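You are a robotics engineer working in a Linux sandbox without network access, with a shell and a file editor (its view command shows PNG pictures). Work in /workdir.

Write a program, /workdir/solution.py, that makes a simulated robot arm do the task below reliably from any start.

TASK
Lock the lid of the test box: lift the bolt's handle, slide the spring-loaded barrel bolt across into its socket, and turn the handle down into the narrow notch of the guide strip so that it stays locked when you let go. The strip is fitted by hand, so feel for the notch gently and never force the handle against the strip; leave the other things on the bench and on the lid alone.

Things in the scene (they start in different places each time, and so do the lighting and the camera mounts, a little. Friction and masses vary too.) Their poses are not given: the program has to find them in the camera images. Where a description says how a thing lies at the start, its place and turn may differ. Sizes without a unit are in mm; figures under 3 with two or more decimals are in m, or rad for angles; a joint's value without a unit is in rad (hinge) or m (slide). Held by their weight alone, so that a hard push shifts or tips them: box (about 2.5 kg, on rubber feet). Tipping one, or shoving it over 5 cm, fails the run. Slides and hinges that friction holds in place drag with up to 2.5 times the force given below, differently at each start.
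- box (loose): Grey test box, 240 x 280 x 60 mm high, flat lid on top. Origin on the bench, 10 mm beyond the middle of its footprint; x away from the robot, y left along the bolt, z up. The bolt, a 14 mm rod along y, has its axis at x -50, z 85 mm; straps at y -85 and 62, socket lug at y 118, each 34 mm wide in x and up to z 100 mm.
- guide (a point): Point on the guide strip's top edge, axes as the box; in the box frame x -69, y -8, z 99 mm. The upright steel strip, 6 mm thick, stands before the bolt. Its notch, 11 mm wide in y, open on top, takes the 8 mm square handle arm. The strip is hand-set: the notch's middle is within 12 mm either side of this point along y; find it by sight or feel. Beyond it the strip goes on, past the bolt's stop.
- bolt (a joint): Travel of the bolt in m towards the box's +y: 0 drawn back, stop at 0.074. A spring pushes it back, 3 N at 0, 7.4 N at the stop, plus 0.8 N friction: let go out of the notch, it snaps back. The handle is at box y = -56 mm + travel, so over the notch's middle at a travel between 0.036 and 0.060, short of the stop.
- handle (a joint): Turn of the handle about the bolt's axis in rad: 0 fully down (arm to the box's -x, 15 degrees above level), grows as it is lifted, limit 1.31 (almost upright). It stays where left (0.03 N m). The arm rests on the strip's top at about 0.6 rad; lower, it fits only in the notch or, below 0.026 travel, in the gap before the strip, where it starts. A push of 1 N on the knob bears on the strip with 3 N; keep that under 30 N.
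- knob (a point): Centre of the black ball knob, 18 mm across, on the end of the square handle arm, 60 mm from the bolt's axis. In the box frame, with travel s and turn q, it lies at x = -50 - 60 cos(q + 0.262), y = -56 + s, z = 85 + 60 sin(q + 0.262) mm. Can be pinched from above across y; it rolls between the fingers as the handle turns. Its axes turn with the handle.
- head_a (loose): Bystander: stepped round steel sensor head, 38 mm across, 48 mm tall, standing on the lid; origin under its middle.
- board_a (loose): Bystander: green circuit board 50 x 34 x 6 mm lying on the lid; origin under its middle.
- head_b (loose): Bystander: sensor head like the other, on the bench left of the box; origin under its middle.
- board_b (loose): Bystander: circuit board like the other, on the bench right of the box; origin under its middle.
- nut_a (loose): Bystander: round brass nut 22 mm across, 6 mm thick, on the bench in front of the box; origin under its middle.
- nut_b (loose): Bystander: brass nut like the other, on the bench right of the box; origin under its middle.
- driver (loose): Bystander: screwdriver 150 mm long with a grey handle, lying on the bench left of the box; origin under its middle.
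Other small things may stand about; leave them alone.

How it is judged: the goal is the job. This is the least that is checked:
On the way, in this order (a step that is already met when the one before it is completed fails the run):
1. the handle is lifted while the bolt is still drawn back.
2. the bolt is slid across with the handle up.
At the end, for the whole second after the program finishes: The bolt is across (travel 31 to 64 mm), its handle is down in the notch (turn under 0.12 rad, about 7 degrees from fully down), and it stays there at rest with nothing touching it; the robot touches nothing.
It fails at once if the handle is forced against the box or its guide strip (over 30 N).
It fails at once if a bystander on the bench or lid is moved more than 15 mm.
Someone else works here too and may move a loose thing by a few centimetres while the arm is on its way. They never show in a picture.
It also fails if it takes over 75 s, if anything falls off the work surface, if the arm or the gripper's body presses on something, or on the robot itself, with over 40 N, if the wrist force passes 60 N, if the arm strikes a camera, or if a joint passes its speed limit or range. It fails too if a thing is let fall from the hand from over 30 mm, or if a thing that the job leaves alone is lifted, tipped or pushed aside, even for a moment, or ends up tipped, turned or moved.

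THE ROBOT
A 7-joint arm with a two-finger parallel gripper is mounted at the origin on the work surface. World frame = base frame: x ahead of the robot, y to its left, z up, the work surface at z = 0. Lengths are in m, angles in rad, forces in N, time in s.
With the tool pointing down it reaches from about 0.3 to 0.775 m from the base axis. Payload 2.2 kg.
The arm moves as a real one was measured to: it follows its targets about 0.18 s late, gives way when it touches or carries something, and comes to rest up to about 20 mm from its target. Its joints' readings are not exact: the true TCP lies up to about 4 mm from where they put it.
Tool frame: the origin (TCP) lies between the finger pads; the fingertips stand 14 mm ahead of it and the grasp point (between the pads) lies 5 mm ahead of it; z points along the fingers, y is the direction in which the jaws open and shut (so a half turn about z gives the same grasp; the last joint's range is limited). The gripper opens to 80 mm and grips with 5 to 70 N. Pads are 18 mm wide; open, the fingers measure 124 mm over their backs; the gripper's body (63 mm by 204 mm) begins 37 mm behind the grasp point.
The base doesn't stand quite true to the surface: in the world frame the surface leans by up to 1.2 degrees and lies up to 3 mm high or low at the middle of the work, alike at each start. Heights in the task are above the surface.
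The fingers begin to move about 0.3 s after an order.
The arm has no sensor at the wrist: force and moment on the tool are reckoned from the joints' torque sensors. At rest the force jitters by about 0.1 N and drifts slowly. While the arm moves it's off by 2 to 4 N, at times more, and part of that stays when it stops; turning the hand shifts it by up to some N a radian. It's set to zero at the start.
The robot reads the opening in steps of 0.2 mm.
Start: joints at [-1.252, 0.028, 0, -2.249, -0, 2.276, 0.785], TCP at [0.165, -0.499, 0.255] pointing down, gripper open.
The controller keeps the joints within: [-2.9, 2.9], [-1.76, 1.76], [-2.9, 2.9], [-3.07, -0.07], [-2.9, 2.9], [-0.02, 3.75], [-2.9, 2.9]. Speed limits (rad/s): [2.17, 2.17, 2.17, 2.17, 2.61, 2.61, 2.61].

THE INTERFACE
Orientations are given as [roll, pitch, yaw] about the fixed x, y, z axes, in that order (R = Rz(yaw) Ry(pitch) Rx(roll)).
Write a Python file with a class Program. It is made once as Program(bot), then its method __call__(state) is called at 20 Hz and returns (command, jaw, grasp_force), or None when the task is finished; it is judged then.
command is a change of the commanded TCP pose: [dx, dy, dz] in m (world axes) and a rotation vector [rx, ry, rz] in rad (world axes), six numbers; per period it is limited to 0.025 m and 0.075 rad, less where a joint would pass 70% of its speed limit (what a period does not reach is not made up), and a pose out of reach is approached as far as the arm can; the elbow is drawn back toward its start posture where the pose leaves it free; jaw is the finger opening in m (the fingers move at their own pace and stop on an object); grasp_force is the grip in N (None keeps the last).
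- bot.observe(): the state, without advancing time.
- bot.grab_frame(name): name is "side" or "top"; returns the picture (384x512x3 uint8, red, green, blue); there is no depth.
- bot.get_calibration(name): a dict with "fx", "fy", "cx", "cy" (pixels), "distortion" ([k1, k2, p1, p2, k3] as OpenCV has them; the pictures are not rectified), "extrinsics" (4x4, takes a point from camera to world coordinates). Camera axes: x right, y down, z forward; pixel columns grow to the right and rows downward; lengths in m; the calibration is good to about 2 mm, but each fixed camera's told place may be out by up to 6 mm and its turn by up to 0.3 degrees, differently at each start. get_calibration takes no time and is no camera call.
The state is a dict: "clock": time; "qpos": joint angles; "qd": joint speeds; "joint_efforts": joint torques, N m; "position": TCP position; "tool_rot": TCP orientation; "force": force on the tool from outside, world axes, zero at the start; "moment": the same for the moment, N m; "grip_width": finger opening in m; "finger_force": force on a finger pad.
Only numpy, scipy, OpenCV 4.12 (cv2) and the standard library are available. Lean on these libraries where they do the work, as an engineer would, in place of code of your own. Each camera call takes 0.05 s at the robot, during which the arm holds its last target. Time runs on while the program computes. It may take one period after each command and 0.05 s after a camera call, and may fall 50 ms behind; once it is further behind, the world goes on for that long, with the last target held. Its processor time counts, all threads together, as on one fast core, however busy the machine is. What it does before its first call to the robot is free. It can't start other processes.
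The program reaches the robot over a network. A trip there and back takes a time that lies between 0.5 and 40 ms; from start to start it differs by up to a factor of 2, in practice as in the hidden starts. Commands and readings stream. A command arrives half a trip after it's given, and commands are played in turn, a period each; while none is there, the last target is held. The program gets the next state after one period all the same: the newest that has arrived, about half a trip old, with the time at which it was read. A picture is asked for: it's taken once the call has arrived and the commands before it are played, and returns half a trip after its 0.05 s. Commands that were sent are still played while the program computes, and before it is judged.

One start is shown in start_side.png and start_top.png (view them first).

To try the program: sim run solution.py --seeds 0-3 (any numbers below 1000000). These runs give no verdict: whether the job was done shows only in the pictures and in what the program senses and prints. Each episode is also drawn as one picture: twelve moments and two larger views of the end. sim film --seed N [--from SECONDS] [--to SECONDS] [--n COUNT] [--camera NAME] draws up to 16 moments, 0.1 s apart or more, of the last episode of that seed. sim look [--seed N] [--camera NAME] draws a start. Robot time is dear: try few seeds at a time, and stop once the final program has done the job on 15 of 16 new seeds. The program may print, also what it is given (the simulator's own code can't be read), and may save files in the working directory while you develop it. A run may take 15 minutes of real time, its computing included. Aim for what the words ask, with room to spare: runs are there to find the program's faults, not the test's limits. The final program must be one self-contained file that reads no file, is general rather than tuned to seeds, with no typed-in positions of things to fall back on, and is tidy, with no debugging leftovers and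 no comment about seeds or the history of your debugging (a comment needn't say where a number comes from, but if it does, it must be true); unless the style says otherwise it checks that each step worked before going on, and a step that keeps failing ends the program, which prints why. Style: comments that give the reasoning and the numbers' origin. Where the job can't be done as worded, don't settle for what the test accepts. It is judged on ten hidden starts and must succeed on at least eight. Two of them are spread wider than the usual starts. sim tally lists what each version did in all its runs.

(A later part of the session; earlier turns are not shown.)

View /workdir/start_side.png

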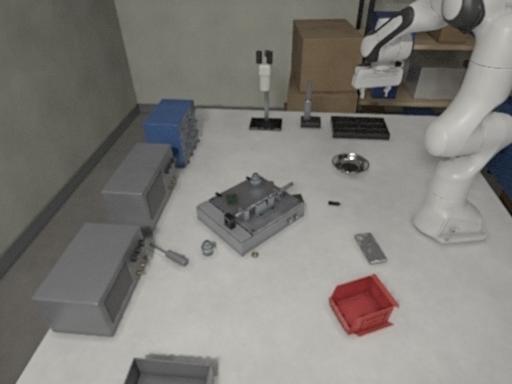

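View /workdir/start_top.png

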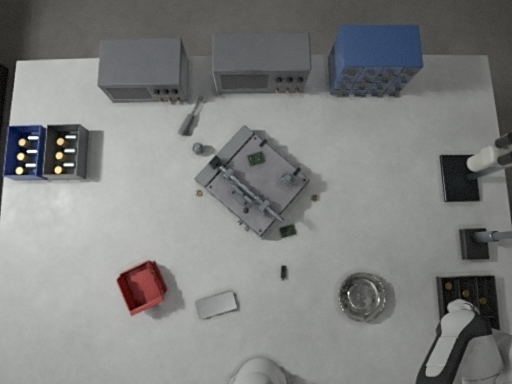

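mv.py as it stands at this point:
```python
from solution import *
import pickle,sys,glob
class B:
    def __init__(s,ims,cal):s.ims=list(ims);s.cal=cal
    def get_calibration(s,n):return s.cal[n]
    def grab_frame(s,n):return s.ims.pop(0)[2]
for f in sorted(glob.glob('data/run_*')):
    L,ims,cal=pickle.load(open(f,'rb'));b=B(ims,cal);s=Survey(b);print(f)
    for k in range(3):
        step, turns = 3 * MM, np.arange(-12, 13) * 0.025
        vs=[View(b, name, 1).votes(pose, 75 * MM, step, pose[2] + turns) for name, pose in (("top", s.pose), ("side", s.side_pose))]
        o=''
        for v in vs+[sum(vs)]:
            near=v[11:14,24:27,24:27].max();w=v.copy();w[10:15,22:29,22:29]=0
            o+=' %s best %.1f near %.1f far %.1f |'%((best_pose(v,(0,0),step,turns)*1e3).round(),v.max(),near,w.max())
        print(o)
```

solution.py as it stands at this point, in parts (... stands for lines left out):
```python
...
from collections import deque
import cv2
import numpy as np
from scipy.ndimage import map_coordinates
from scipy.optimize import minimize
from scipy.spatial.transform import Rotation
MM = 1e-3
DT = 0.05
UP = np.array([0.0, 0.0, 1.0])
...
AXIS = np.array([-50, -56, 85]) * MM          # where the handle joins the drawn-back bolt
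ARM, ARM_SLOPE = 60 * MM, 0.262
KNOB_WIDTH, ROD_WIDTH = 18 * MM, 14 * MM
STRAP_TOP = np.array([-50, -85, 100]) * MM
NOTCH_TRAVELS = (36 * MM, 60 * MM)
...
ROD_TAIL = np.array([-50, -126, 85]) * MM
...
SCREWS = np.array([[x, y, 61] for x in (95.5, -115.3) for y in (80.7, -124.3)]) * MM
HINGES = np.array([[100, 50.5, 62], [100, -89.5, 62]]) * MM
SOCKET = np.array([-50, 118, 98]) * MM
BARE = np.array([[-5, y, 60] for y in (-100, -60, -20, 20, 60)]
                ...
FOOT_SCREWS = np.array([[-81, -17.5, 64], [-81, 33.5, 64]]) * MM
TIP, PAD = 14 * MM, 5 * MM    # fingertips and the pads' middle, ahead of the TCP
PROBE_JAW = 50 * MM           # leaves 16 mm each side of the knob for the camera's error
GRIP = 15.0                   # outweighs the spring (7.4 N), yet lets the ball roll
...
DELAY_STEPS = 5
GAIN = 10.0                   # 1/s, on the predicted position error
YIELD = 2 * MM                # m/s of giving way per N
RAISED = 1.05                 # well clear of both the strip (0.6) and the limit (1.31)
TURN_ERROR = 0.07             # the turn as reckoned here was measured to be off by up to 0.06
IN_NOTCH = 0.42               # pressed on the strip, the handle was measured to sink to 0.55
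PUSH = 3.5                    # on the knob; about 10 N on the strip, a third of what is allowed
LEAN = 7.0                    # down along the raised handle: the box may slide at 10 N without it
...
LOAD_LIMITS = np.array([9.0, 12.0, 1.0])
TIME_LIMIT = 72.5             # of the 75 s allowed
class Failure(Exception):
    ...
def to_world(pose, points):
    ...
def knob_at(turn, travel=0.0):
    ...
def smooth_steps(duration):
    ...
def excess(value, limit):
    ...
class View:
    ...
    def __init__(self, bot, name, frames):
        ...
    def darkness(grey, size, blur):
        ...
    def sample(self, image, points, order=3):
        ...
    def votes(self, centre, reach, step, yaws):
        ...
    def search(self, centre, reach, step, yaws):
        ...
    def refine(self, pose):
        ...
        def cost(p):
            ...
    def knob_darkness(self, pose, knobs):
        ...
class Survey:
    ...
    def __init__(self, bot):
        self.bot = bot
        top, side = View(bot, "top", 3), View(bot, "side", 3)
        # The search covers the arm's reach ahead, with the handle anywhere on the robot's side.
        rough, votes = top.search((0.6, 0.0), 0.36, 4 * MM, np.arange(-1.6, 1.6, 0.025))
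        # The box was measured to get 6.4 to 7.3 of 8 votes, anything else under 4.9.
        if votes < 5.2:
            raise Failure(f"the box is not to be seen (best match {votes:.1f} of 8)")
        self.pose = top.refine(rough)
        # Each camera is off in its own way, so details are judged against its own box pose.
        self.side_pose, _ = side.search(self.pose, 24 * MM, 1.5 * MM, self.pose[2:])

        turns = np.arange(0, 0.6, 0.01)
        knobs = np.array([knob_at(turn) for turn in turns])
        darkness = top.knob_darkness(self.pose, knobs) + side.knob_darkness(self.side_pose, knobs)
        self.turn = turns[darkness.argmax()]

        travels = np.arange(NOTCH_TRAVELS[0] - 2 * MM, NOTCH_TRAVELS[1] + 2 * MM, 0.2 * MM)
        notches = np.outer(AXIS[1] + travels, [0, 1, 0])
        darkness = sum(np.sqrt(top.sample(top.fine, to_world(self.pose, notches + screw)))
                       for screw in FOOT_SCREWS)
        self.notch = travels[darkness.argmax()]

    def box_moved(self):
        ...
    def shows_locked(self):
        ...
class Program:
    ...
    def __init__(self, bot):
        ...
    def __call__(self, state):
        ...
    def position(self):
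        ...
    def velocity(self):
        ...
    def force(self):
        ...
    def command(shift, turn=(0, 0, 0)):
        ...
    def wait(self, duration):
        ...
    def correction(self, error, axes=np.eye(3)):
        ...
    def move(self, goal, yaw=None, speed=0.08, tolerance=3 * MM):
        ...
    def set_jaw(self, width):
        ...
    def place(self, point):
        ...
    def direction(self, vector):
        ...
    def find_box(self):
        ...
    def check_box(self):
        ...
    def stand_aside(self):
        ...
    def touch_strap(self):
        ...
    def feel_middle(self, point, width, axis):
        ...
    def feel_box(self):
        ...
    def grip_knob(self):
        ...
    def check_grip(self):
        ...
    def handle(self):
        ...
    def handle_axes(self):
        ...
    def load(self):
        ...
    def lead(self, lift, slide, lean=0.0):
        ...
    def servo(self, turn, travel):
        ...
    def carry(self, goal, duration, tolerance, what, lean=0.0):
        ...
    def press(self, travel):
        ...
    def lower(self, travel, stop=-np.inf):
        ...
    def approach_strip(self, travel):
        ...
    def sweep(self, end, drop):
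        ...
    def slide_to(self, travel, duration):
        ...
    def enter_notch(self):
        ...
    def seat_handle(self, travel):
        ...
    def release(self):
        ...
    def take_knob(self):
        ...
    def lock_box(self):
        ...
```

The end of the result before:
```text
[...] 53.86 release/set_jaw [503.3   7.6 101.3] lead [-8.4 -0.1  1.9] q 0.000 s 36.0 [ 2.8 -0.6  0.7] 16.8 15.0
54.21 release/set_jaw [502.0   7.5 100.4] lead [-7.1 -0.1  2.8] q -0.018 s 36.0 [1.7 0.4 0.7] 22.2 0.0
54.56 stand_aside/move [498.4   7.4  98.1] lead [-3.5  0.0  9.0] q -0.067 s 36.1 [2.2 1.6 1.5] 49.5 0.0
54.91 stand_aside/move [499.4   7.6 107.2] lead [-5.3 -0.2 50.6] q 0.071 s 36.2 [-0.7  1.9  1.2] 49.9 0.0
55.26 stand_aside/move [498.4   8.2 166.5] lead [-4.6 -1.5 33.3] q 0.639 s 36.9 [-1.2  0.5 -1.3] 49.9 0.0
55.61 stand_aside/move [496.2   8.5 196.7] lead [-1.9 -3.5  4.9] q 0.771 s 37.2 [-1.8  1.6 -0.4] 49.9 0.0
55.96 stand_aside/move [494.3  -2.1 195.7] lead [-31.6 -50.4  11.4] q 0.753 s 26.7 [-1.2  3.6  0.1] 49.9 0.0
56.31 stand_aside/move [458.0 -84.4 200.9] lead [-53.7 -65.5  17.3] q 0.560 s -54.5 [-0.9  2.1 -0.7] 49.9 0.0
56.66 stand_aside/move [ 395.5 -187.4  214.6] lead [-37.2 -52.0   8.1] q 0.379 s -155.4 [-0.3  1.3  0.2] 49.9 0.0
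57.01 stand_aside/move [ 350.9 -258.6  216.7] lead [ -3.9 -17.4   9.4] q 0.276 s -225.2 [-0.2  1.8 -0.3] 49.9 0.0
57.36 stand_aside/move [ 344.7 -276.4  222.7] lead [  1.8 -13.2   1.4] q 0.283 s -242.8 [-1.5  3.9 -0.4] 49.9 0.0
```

```bash
cd /workdir; cat > vv.py <<'E'
from solution import *
import pickle,glob
exec(open('mv.py').read().split('for f in')[0])
o=[]
for f in sorted(glob.glob('data/run_*'))+sorted(glob.glob('data/cap*')):
    d=pickle.load(open(f,'rb'))
    b=B(d[1],d[2]) if 'run' in f else B([(0,0,x) for x in d['top']],{'top':d['top_cal']})
    v=View(b,'top',3).votes((.6,0),.36,.004,np.arange(-1.6,1.6,.025));k,i,j=np.unravel_index(v.argmax(),v.shape);m=v.max();v[max(k-4,0):k+5,i-4:i+5,j-4:j+5]=0;o.append('%.1f/%.1f'%(m,v.max()))
print(o)
E
python3 vv.py; awk 'length>100' solution.py; sed -n '1,70p;200,460p' solution.py
```

```text
['7.1/4.1', '7.0/4.7', '7.2/4.0', '6.7/4.0', '7.3/4.4', '7.4/3.9', '7.2/4.5', '7.2/4.4', '7.1/4.1', '7.2/4.5', '6.7/4.0', '7.3/4.2', '7.3/4.5', '6.8/4.1', '6.9/4.5']
        places = [knob_at(0, self.notch - 1.5 * MM)] + [knob_at(turn) for turn in np.arange(0, 1.3, 0.1)]
"""Lock the test box: lift the bolt's handle, slide it across, turn it down into the notch.

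The cameras place the box to about a centimetre, which is too coarse for an 18 mm ball between
18 mm pads. So the fingers first touch the box once along each of its axes. The handle is then
led along its arc, yielding to force, and lowered where the notch was seen. If it lands on the
strip instead, it is slid along the top under a light push until it drops in.

Units are m, rad, N and s. Figures of the box and gripper are from the task's description
unless a comment says that they were measured.
"""
from collections import deque

import cv2
import numpy as np
from scipy.ndimage import map_coordinates
from scipy.optimize import minimize
from scipy.spatial.transform import Rotation

MM = 1e-3
DT = 0.05
UP = np.array([0.0, 0.0, 1.0])

# The bolt, in the box frame.
AXIS = np.array([-50, -56, 85]) * MM          # where the handle joins the drawn-back bolt
ARM, ARM_SLOPE = 60 * MM, 0.262
KNOB_WIDTH, ROD_WIDTH = 18 * MM, 14 * MM
STRAP_TOP = np.array([-50, -85, 100]) * MM
NOTCH_TRAVELS = (36 * MM, 60 * MM)
# The rod's free tail was measured in pictures to reach from the strap to y = -158 mm.
ROD_TAIL = np.array([-50, -126, 85]) * MM

# Marks that look dark in any light, and places that stay bare; box frame, measured in pictures.
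SCREWS = np.array([[x, y, 61] for x in (95.5, -115.3) for y in (80.7, -124.3)]) * MM
HINGES = np.array([[100, 50.5, 62], [100, -89.5, 62]]) * MM
SOCKET = np.array([-50, 118, 98]) * MM
BARE = np.array([[-5, y, 60] for y in (-100, -60, -20, 20, 60)]
                + [[x, 118, 60] for x in (-110, 0, 40, 80)]
                + [[-112, y, 60] for y in (-95, 20, 55)]) * MM
# The two screws in the strip's foot move with it; their y is counted from the notch's middle.
FOOT_SCREWS = np.array([[-81, -17.5, 64], [-81, 33.5, 64]]) * MM

TIP, PAD = 14 * MM, 5 * MM    # fingertips and the pads' middle, ahead of the TCP
PROBE_JAW = 50 * MM           # leaves 16 mm each side of the knob for the camera's error
GRIP = 15.0                   # outweighs the spring (7.4 N), yet lets the ball roll

# The arm was measured to act like a spring of about 0.7 N/mm behind a 0.2 s delay, with up to
# 13 mm of dead travel from joint friction. So the commands still on their way count as done
# (a Smith predictor): the loop can then be fast through the dead travel without overshooting.
DELAY_STEPS = 5
GAIN = 10.0                   # 1/s, on the predicted position error
YIELD = 2 * MM                # m/s of giving way per N

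RAISED = 1.05                 # well clear of both the strip (0.6) and the limit (1.31)
TURN_ERROR = 0.07             # the turn as reckoned here was measured to be off by up to 0.06
IN_NOTCH = 0.42               # pressed on the strip, the handle was measured to sink to 0.55
PUSH = 3.5                    # on the knob; about 10 N on the strip, a third of what is allowed
LEAN = 7.0                    # down along the raised handle: the box may slide at 10 N without it
# The hand gives way beyond these loads. Turning: 9 N would be 27 N on the strip. Sliding: spring
# and friction need up to 9.4 N. Along the handle: there the bolt decides where the knob goes.
LOAD_LIMITS = np.array([9.0, 12.0, 1.0])
TIME_LIMIT = 72.5             # of the 75 s allowed


class Failure(Exception):
    """A step did not work; the message says why."""


def to_world(pose, points):
    """Box-frame points in the world, for a box at pose (x, y, yaw)."""
    return Rotation.from_euler("z", pose[2]).apply(points) + [pose[0], pose[1], 0.0]
        """Whether the knob is seen down in the notch, and not back at the start."""
        top = View(self.bot, "top", 2)
        pose = top.refine(top.search(self.pose, 30 * MM, 3 * MM, self.pose[2:])[0])
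        places = [knob_at(0, self.notch - 1.5 * MM)] + [knob_at(turn) for turn in np.arange(0, 1.3, 0.1)]
        return top.knob_darkness(pose, np.array(places)).argmax() == 0


class Program:
    """Runs the job as a generator that yields one pose change per period."""

    def __init__(self, bot):
        self.bot = bot
        self.state = None
        self.survey = None
        self.watching = True      # whether to check, on the way, that the box has not been moved
        self.offset = None        # where touch puts the box, from where it was seen; box axes
        self.free_force = None    # the force reading just before the knob is pinched
        self.pivot = None         # the centre of the TCP's arc, with the bolt drawn back
        self.pull = None          # the load at which the bolt slides out
        self.drag = None          # the load at which the handle turns down freely
        self.jaw = 80 * MM
        self.positions = deque(maxlen=4)
        self.forces = deque(maxlen=4)
        self.sent = deque([np.zeros(3)], maxlen=DELAY_STEPS)
        self.job = self.lock_box()

    def __call__(self, state):
        self.state = state
        self.positions.append(np.array(state["position"]))
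        self.forces.append(np.array(state["force"]))
        try:
            if state["clock"] > TIME_LIMIT:
                raise Failure("out of time")
            command = next(self.job)
            self.sent.append(command[:3])
            return command, self.jaw, GRIP
        except Failure as failure:
            print(f"Stopped: {failure}")
        except StopIteration:
            print("The bolt is locked.")
        return None

    # ---- senses ----

    @property
    def position(self):
        return self.positions[-1]

    @property
    def velocity(self):
        return (self.positions[-1] - self.positions[0]) / (DT * (self.positions.maxlen - 1))

    @property
    def force(self):
        return np.mean(self.forces, axis=0)

    # ---- free motion ----

    @staticmethod
    def command(shift, turn=(0, 0, 0)):
        return np.concatenate([shift, turn])

    def wait(self, duration):
        for _ in range(round(duration / DT)):
            yield np.zeros(6)

    def correction(self, error, axes=np.eye(3)):
        """The speeds at which to move the command to close a position error along some axes."""
        return np.clip(GAIN * (error - axes @ sum(self.sent)), -40 * MM, 40 * MM)

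    def move(self, goal, yaw=None, speed=0.08, tolerance=3 * MM):
        """Go straight to a TCP position, pointing down at a yaw (None keeps the orientation)."""
        start, turn = self.position, np.zeros(3)
        if yaw is not None:
            # The shorter way round may run into the last joint's limit. That joint is mid-range
            # at a yaw of about 45 degrees, so yaws are counted within a half turn of that.
            roll, pitch, now = self.state["tool_rot"]
            now = (now + 3 * np.pi / 4) % (2 * np.pi) - 3 * np.pi / 4
            upright = Rotation.from_euler("xyz", [np.pi, 0, now])
            turn = (upright * Rotation.from_euler("xyz", [roll, pitch, now]).inv()).as_rotvec()
            turn[2] = yaw - now
        # 0.8 rad/s on average peaks at 0.06 rad a period, inside the command's limit.
        duration = max(0.5, np.linalg.norm(goal - start) / speed, np.linalg.norm(turn) / 0.8)
        steps = smooth_steps(duration)
        target, force = start, self.force
        for share in np.concatenate([steps, np.zeros(round(4.0 / DT))]):
            # It has arrived if it is near, and too slow to coast out of the tolerance.
            coast = np.linalg.norm(self.velocity) * DELAY_STEPS * DT
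            if share == 0 and np.linalg.norm(goal - self.position) + coast < tolerance:
                return
            # Free motion was measured to shift the force reading by up to 6 N.
            if np.linalg.norm(self.force - force) > 18:
                raise Failure("the hand ran into something")
            step = (goal - start) * share
            yield self.command(step + self.correction(target - self.position) * DT, turn * share)
            target = target + step
        if np.linalg.norm(goal - self.position) > 2 * tolerance:
            raise Failure(f"the arm does not get to {np.round(goal, 3)}")

    def set_jaw(self, width):
        self.jaw = width
        for _ in range(round(3.0 / DT)):
            if abs(self.state["grip_width"] - width) < 2 * MM:
                return
            yield np.zeros(6)
        raise Failure("the fingers are blocked")

    # ---- finding the box by sight and touch ----

    def place(self, point):
        """A box-frame point in the robot's own coordinates, with what touch has added."""
        return to_world(self.survey.pose, point + self.offset)

    def direction(self, vector):
        return to_world((0, 0, self.survey.pose[2]), vector)

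    def find_box(self):
        """Survey the box, and end with shut fingers above the strap, turned across the rod."""
        before, self.survey = self.survey, Survey(self.bot)
        # If a second look finds the box where it was, the half-hidden views are not to be trusted.
        self.watching = before is None or np.hypot(*(self.survey.pose - before.pose)[:2]) > 4 * MM
        self.offset = np.zeros(3)
        yield from self.wait(DT)    # for a fresh state after the pictures
        self.jaw = 0.0
        # The fingertips arrive 60 mm over the strap, well above all that is on the lid.
        above = self.place(STRAP_TOP) + UP * (TIP + 60 * MM)
        yield from self.move(above, self.survey.pose[2] + np.pi / 2, 0.2, 10 * MM)
        yield from self.check_box()
        yield from self.move(above - UP * 42 * MM, tolerance=5 * MM)
        yield from self.check_box()

    def check_box(self):
        if self.watching and self.survey.box_moved():
            raise Failure("the box has been moved")
        yield from self.wait(DT)

    def stand_aside(self):
        """Rise and swing to the right, out of both cameras' view of the box."""
        yield from self.move(np.append(self.position[:2], 0.2), speed=0.12, tolerance=15 * MM)
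        bearing = np.arctan2(self.survey.pose[1], self.survey.pose[0]) - 0.75
        aside = np.array([0.45 * np.cos(bearing), 0.45 * np.sin(bearing), 0.22])
        yield from self.move(aside, speed=0.25, tolerance=20 * MM)

    def touch_strap(self):
        """Feel the height of the box by setting the fingertips down on the strap."""
        strap = self.place(STRAP_TOP) + UP * TIP
        speed, readings = 12 * MM, deque(maxlen=20)
        while self.position[2] > strap[2] - 15 * MM:
            # The reading wanders by 2 N or so; a touch adds 8 N a second and stops the arm.
            readings.append(self.force[2])
            rise = readings[-1] - min(readings)
            if rise > 4.0 and self.velocity[2] > -speed / 4:
                self.offset[2] += self.position[2] - strap[2]
                yield self.command(UP * 12 * MM)    # takes back the push and the dead travel
                return
            fix = self.correction(strap - self.position)
            yield self.command(np.append(fix[:2], -speed) * DT)
        raise Failure("the fingers found no strap under them")

    def feel_middle(self, point, width, axis):
        """Close the jaws on a part of known width until a finger touches; correct one axis.

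        With the arm at rest the force is quiet, and its sign tells which finger has touched.
        """
        along = self.direction(np.eye(3)[axis])
        yield from self.wait(0.3)
        readings = deque(maxlen=8)
        for _ in range(round(4.0 / DT)):
            opening = self.state["grip_width"]
            readings.append(self.state["force"] @ along)
            change = readings[-1] - readings[0]
            if self.state["finger_force"] > 0.3:
                # The touching finger is pushed outward, so the part lies towards the force.
                middle = self.position @ along + np.sign(change) * (opening - width) / 2
                self.offset[axis] += middle - self.place(point) @ along
                self.jaw = opening + 6 * MM
                return
            if opening < width - 2 * MM:
                break
            self.jaw = max(self.jaw - 13 * MM * DT, 0.0)
            yield np.zeros(6)
        raise Failure("the fingers closed on nothing")

    def feel_box(self):
        """Correct z on the strap and x on the rod's tail; end above the knob."""
        yield from self.touch_strap()
        clear = self.place(STRAP_TOP)[2] + TIP + 12 * MM
        self.jaw = PROBE_JAW
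        yield from self.move(np.append(self.position[:2], clear), tolerance=6 * MM)
        rod = self.place(ROD_TAIL) + UP * PAD
        yield from self.move(np.append(rod[:2], clear), tolerance=4 * MM)
        yield from self.set_jaw(PROBE_JAW)
        yield from self.move(rod, speed=0.04, tolerance=4 * MM)
        yield from self.feel_middle(ROD_TAIL, ROD_WIDTH, 0)
        self.jaw = PROBE_JAW
        yield from self.wait(0.3)
        # The fingertips pass 21 mm above the ball's top.
        above = self.place(knob_at(self.survey.turn)) + UP * (TIP + 30 * MM)
        yield from self.move(np.append(rod[:2], above[2]), tolerance=8 * MM)
        yield from self.move(above, self.survey.pose[2], tolerance=4 * MM)
        yield from self.check_box()

    def grip_knob(self):
        """Correct y on the knob itself, centre the hand on it and pinch it."""
        knob = knob_at(self.survey.turn)
        yield from self.move(self.place(knob) + UP * PAD, speed=0.04, tolerance=2 * MM)
        yield from self.feel_middle(knob, KNOB_WIDTH, 1)
        across = self.direction([0, 1, 0])
        middle = self.position + across * ((self.place(knob) - self.position) @ across)
        yield from self.move(middle, tolerance=1.5 * MM)
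        yield from self.wait(0.3)
        self.free_force = self.force
        self.jaw = 0.0
        yield from self.wait(1.0)
        self.check_grip()
        # The ball stays where the pads took it, so its arc is reckoned from the hand's place.
        miss = self.position - self.place(knob)
        self.pivot = self.place(AXIS) + miss - across * (miss @ across)

    def check_grip(self):
        if abs(self.state["grip_width"] - KNOB_WIDTH) > 3 * MM:
            raise Failure("the knob is not between the fingers")

    # ---- working the bolt ----

    def handle(self):
        """The handle's turn and the bolt's travel, from where the hand is."""
        x, y, z = to_world((0, 0, -self.survey.pose[2]), self.position - self.pivot)
        return np.arctan2(z, -x) - ARM_SLOPE, y

    def handle_axes(self):
        """Rows: the world directions of lifting, of sliding, and outward along the handle."""
        angle = self.handle()[0] + ARM_SLOPE
        sin, cos = np.sin(angle), np.cos(angle)
        return self.direction([[sin, 0, cos], [0, 1, 0], [-cos, 0, sin]])

    def load(self):
        """The force on the hand along the handle's axes."""
        return self.handle_axes() @ (self.force - self.free_force)

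    def lead(self, lift, slide, lean=0.0):
        """One period's command for the given speeds of the knob, yielding to excess force."""
        self.check_grip()
        give = YIELD * excess(self.load() - [0, 0, lean], LOAD_LIMITS)
        return self.command((np.array([lift, slide, 0.0]) + give) @ self.handle_axes() * DT)

    def servo(self, turn, travel):
        """The knob's speeds (lift, slide) that close in on a turn and a travel."""
        error = (np.array([turn, travel]) - self.handle()) * [ARM, 1]
        return self.correction(error, self.handle_axes()[:2])

    def carry(self, goal, duration, tolerance, what, lean=0.0):
        """Bring the handle to a (turn, travel), each within its tolerance."""
        start = target = np.array(self.handle())
        for share in np.concatenate([smooth_steps(duration), np.zeros(round(5.0 / DT))]):
            if share == 0 and np.all(np.abs(np.subtract(goal, self.handle())) < tolerance):
                return
            step = (goal - start) * share
            yield self.lead(*(self.servo(*target) + step * [ARM, 1] / DT), lean)
            target = target + step
        raise Failure(f"could not {what}")
```

```bash
cd /workdir; python3 - <<'E'
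import pickle,glob,numpy as np
for f in glob.glob('/workdir/data/run_*'):
    L=pickle.load(open(f,'rb'))[0];F=np.array([l['force'] for l in L if 'find_box' in l['tag']]);print(np.linalg.norm(F[20:]-F[:-20],axis=1).max().round(1))
s=open('solution.py').read()
def rep(a,b,n=1):
    global s
    assert s.count(a)==n,(a,s.count(a))
    s=s.replace(a,b)
rep('''        places = [knob_at(0, self.notch - 1.5 * MM)] + [knob_at(turn) for turn in np.arange(0, 1.3, 0.1)]
''','''        locked = knob_at(0, self.notch - 1.5 * MM)    # the spring takes up the notch's play
        places = [locked] + [knob_at(turn) for turn in np.arange(0, 1.3, 0.1)]
''')
rep("target, force = start, self.force","target, readings = start, deque(maxlen=round(1.0 / DT))")
rep('''            # Free motion was measured to shift the force reading by up to 6 N.
            if np.linalg.norm(self.force - force) > 18:
''','''            # Free motion, or leaving a touch, shifts the reading by 5 to 13 N within a second.
            readings.append(self.force)
            if np.linalg.norm(readings[-1] - readings[0]) > 18:
''')
rep('''        readings = deque(maxlen=8)
        for _ in range(round(4.0 / DT)):
            opening = self.state["grip_width"]
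            readings.append(self.state["force"] @ along)
            change = readings[-1] - readings[0]
            if self.state["finger_force"] > 0.3:
                # The touching finger is pushed outward, so the part lies towards the force.
                middle = self.position @ along + np.sign(change) * (opening - width) / 2
                self.offset[axis] += middle - self.place(point) @ along
                self.jaw = opening + 6 * MM
                return
''','''        quiet = self.force
        for _ in range(round(4.0 / DT)):
            opening, hand = self.state["grip_width"], self.position
            if self.state["finger_force"] > 0.3:
                # The fingers obey 0.3 s late; meanwhile the force grows well clear of the noise.
                self.jaw = opening + 6 * MM
                yield from self.wait(0.15)
                # The touching finger is pushed outward, so the part lies against the force.
                side = -np.sign((self.force - quiet) @ along)
                middle = hand @ along + side * (opening - width) / 2
                self.offset[axis] += middle - self.place(point) @ along
                return
            quiet = self.force
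'''.replace("lies against the force.","lies towards the force.").replace("-np.sign","np.sign").replace("The touching finger is pushed outward, so the part lies towards the force.","The force points to the finger that touched, and the part is off to that side."))
rep("6.4 to 7.3 of 8 votes, anything else under 4.9","6.7 to 7.4 of 8 votes, anything else under 4.8")
rep("LEAN = 7.0                    # down along the raised handle: the box may slide at 10 N without it","LEAN = 7.0                    # down the raised handle; without it the box was seen to slide at 10 N")
open('solution.py','w').write(s)
E
awk 'length>100' solution.py; md5sum solution.py; sim run solution.py --seeds 100-107 | grep -v drawn
```

```text
9.9
6.6
5.0
b88cfeb187257a4748e0bbe2312da4e4  solution.py
seed 100: ran (46.2 s, 0.33 s of it while the program computed)
  peaks (forces smoothed over 0.04 s; joint_speed as a share of its limit): {'wrist_N': 11.23, 'joint_speed': 0.5}
  printed:
    The bolt is locked.
seed 101: ran (48.21 s, 0.37 s of it while the program computed)
  peaks (forces smoothed over 0.04 s; joint_speed as a share of its limit): {'wrist_N': 10.25, 'joint_speed': 0.44}
  printed:
    The bolt is locked.
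seed 102: ran (51.03 s, 0.38 s of it while the program computed)
  peaks (forces smoothed over 0.04 s; joint_speed as a share of its limit): {'wrist_N': 12.27, 'joint_speed': 0.49}
  printed:
    The bolt is locked.
seed 103: ran (46.71 s, 0.26 s of it while the program computed)
  peaks (forces smoothed over 0.04 s; joint_speed as a share of its limit): {'wrist_N': 11.78, 'joint_speed': 0.48}
  printed:
    The bolt is locked.
seed 104: ran (45.48 s, 0.26 s of it while the program computed)
  peaks (forces smoothed over 0.04 s; joint_speed as a share of its limit): {'wrist_N': 10.19, 'joint_speed': 0.5}
  printed:
    The bolt is locked.
seed 105: ran (49.01 s, 0.26 s of it while the program computed)
  peaks (forces smoothed over 0.04 s; joint_speed as a share of its limit): {'wrist_N': 13.19, 'joint_speed': 0.49}
  printed:
    The bolt is locked.
seed 106: ran (48.66 s, 0.22 s of it while the program computed)
  peaks (forces smoothed over 0.04 s; joint_speed as a share of its limit): {'wrist_N': 9.19, 'joint_speed': 0.45}
  printed:
    The bolt is locked.
seed 107: ran (46.37 s, 0.25 s of it while the program computed)
  peaks (forces smoothed over 0.04 s; joint_speed as a share of its limit): {'wrist_N': 10.07, 'joint_speed': 0.49}
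  printed:
    The bolt is locked.
8 run
```

```bash
cd /workdir; sim run solution.py --seeds 108-115 | grep -v drawn; python3 - <<'E'
import cv2,glob,numpy as np
o=[]
for s in range(100,116):
    im=cv2.imread(sorted(glob.glob('pics/film_*_%d.png'%s))[-1]);c=cv2.resize(im[675+130:675+310,190:430],None,fx=2,fy=2,interpolation=cv2.INTER_CUBIC)
    cv2.putText(c,str(s),(5,20),0,.7,(0,255,255),2);o.append(c)
cv2.imwrite('z.png',np.vstack([np.hstack(o[i:i+4]) for i in range(0,16,4)]))
E
sim tally
```

View /workdir/z.png

```text
seed 108: ran (47.35 s, 0.35 s of it while the program computed)
  peaks (forces smoothed over 0.04 s; joint_speed as a share of its limit): {'wrist_N': 10.62, 'joint_speed': 0.48}
  printed:
    The bolt is locked.
seed 109: ran (47.35 s, 0.34 s of it while the program computed)
  peaks (forces smoothed over 0.04 s; joint_speed as a share of its limit): {'wrist_N': 10.17, 'joint_speed': 0.5}
  printed:
    The bolt is locked.
seed 110: ran (45.55 s, 0.28 s of it while the program computed)
  peaks (forces smoothed over 0.04 s; joint_speed as a share of its limit): {'wrist_N': 10.0, 'joint_speed': 0.45}
  printed:
    The bolt is locked.
seed 111: ran (49.52 s, 0.32 s of it while the program computed)
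  peaks (forces smoothed over 0.04 s; joint_speed as a share of its limit): {'wrist_N': 8.81, 'joint_speed': 0.43}
  printed:
    The bolt is locked.
seed 112: ran (48.26 s, 0.28 s of it while the program computed)
  peaks (forces smoothed over 0.04 s; joint_speed as a share of its limit): {'wrist_N': 9.09, 'joint_speed': 0.47}
  printed:
    The bolt is locked.
seed 113: ran (48.63 s, 0.3 s of it while the program computed)
  peaks (forces smoothed over 0.04 s; joint_speed as a share of its limit): {'wrist_N': 10.05, 'joint_speed': 0.43}
  printed:
    The bolt is locked.
seed 114: ran (46.92 s, 0.26 s of it while the program computed)
  peaks (forces smoothed over 0.04 s; joint_speed as a share of its limit): {'wrist_N': 9.72, 'joint_speed': 0.44}
  printed:
    The bolt is locked.
seed 115: ran (45.1 s, 0.3 s of it while the program computed)
  peaks (forces smoothed over 0.04 s; joint_speed as a share of its limit): {'wrist_N': 12.77, 'joint_speed': 0.47}
  printed:
    The bolt is locked.
8 run
versions 1-4: 15 runs
version 5, dev.py: 4 runs, on seeds 8-11; peak wrist force 13 N, highest fall 0 mm, largest shift of a thing to be left alone 2 mm
version 6, dev.py: 1 runs, on seeds 8; peak wrist force 11 N, highest fall 0 mm, largest shift of a thing to be left alone 2 mm
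version 7, dev.py: 1 runs, on seeds 3; peak wrist force 11 N, highest fall 0 mm, largest shift of a thing to be left alone 0 mm
version 8, dev.py: 1 runs, on seeds 4; peak wrist force 12 N, highest fall 0 mm, largest shift of a thing to be left alone 0 mm
version 9, dev.py: 1 runs, on seeds 4; peak wrist force 10 N, highest fall 0 mm, largest shift of a thing to be left alone 0 mm
version 10, dev.py: 1 runs, on seeds 7; peak wrist force 13 N, highest fall 0 mm, largest shift of a thing to be left alone 7 mm
version 11, dev.py: 1 runs, on seeds 7; peak wrist force 10 N, highest fall 0 mm, largest shift of a thing to be left alone 0 mm
version 12, dev.py: 1 runs, on seeds 5; peak wrist force 7 N, highest fall 0 mm, largest shift of a thing to be left alone 0 mm
version 13, dev.py: 5 runs, on seeds 20-24; peak wrist force 13 N, highest fall 0 mm, largest shift of a thing to be left alone 0 mm
version 14, dev.py: 1 runs, on seeds 5; peak wrist force 11 N, highest fall 0 mm, largest shift of a thing to be left alone 0 mm
version 15, dev.py: 2 runs, on seeds 20,24; peak wrist force 10 N, highest fall 0 mm, largest shift of a thing to be left alone 0 mm
version 16, solution.py as it stands: 16 runs, on seeds 100-115; peak wrist force 13 N, highest fall 0 mm, largest shift of a thing to be left alone 1 mm
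```

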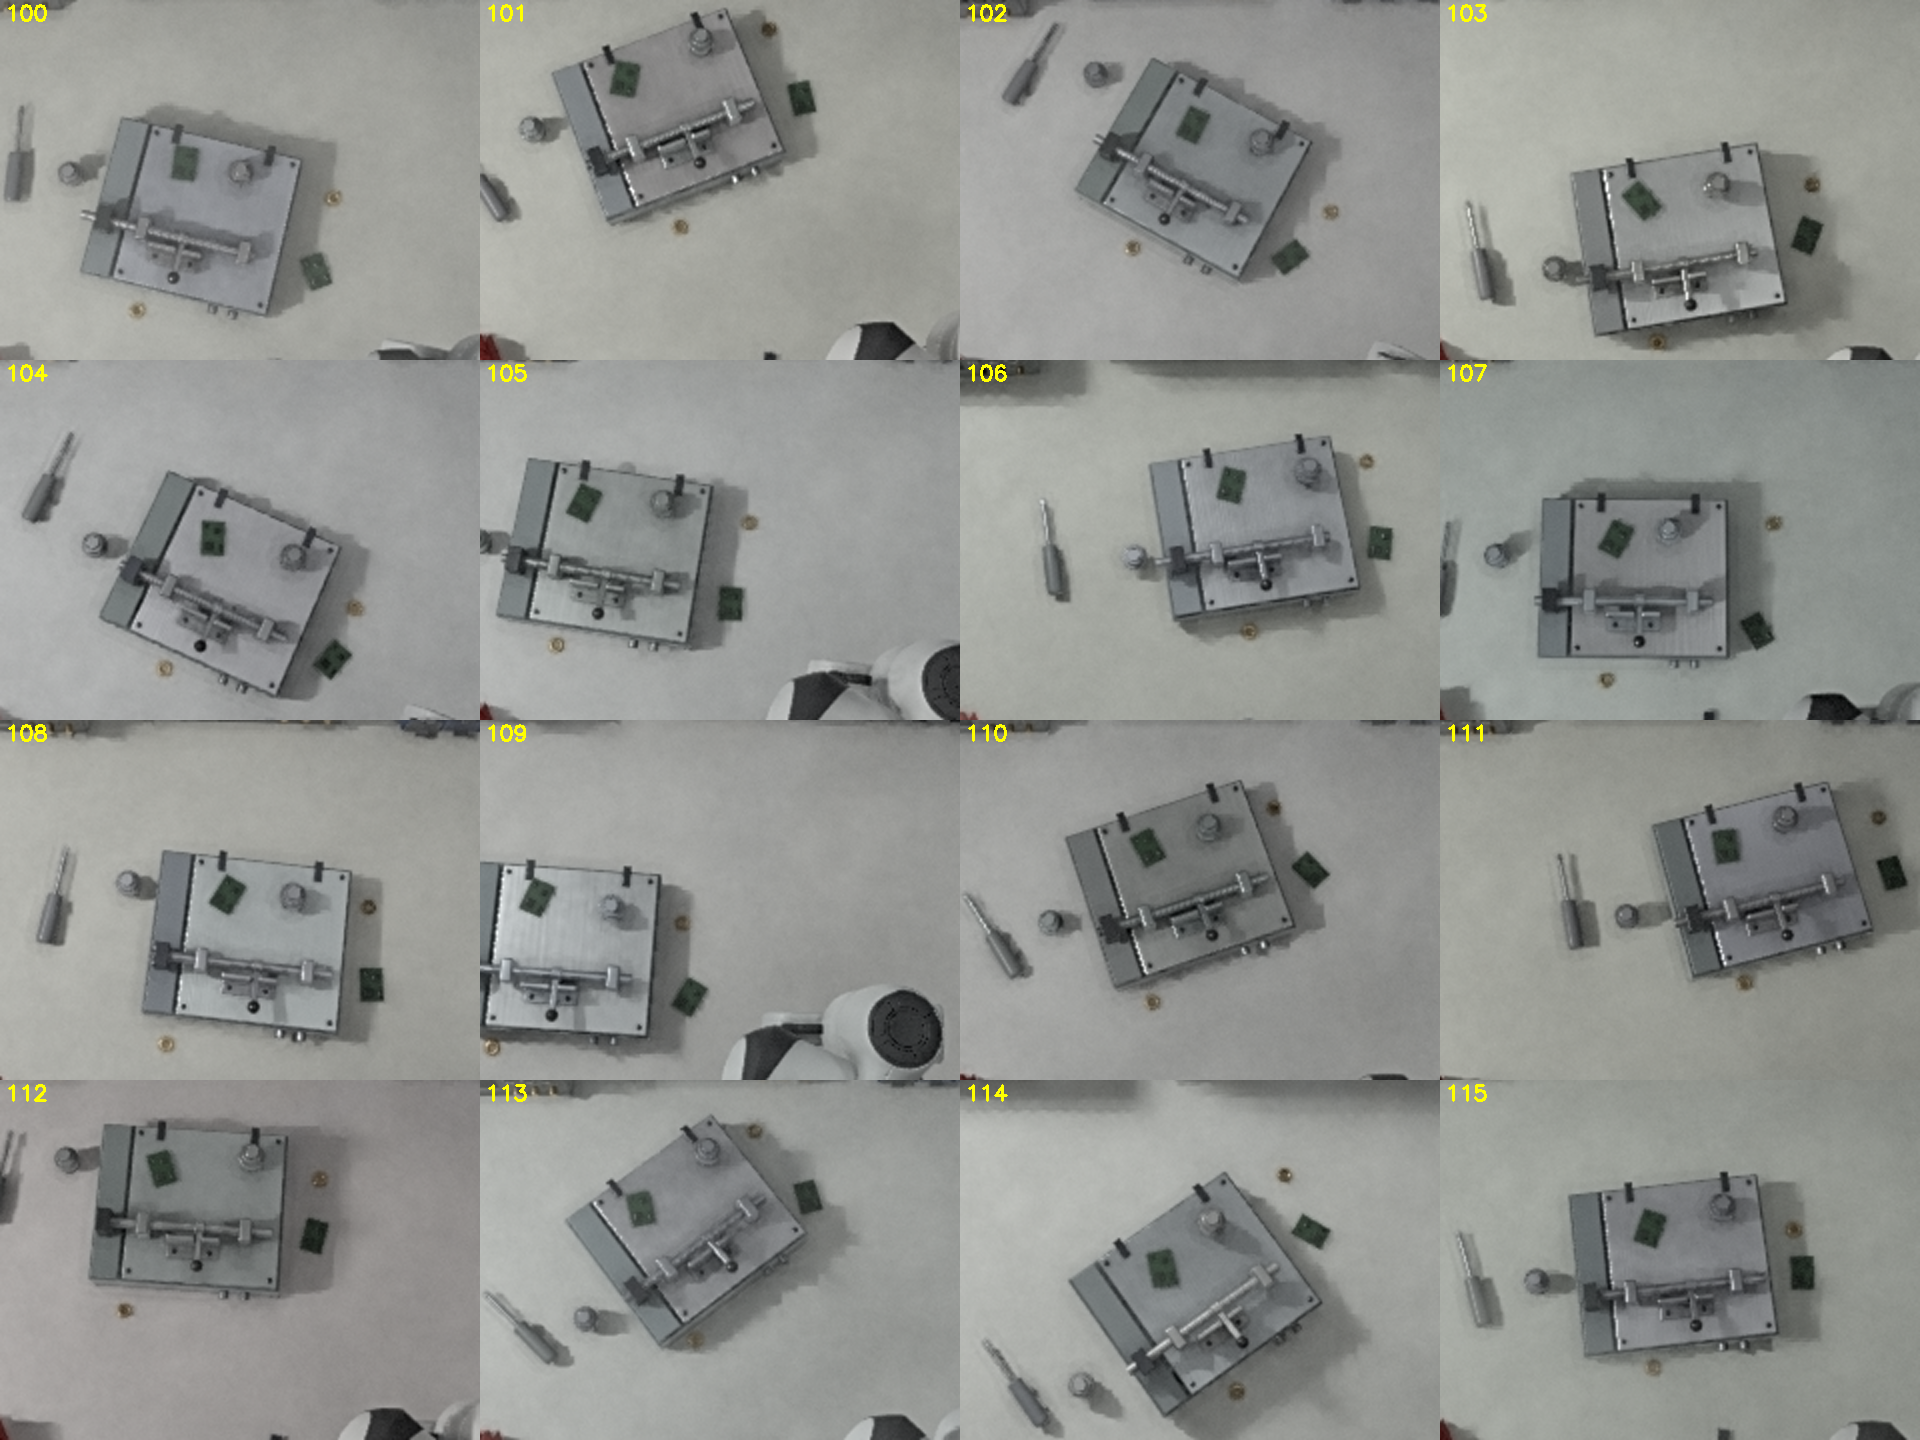

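```bash
cd /workdir; cat > mv2.py <<'E'
exec(open('mv.py').read().split('for f in')[0])
rng=np.random.default_rng(0);hit=n=fa=0
for f in sorted(glob.glob('data/run_*')):
    L,ims,cal=pickle.load(open(f,'rb'));s=Survey(B(ims,cal));p,q=s.pose,s.side_pose
    for k in range(3):
        for t in range(9):
            a=rng.uniform(0,6.3);r=rng.uniform(.015,.05);d=np.array([r*np.cos(a),r*np.sin(a),rng.uniform(-.15,.15)])*(t>0)
            s.pose,s.side_pose,s.bot=p+d,q+d,B(ims[6+2*k:],cal);m=s.box_moved()
            if t:hit+=m;n+=1
            else:fa+=m
print(hit,n,'false',fa)
E
python3 mv2.py; mkdir -p dev; mv cap.py exp1.py p?.py v*.py tail.py show.py inj*.py fin.py mv*.py dev.py poses.npy z*.png data dev/; rm -rf __pycache__; md5sum solution.py; ls
```

```text
72 72 false 0
b88cfeb187257a4748e0bbe2312da4e4  solution.py
dev
pics
solution.py
start_side.png
start_top.png
```

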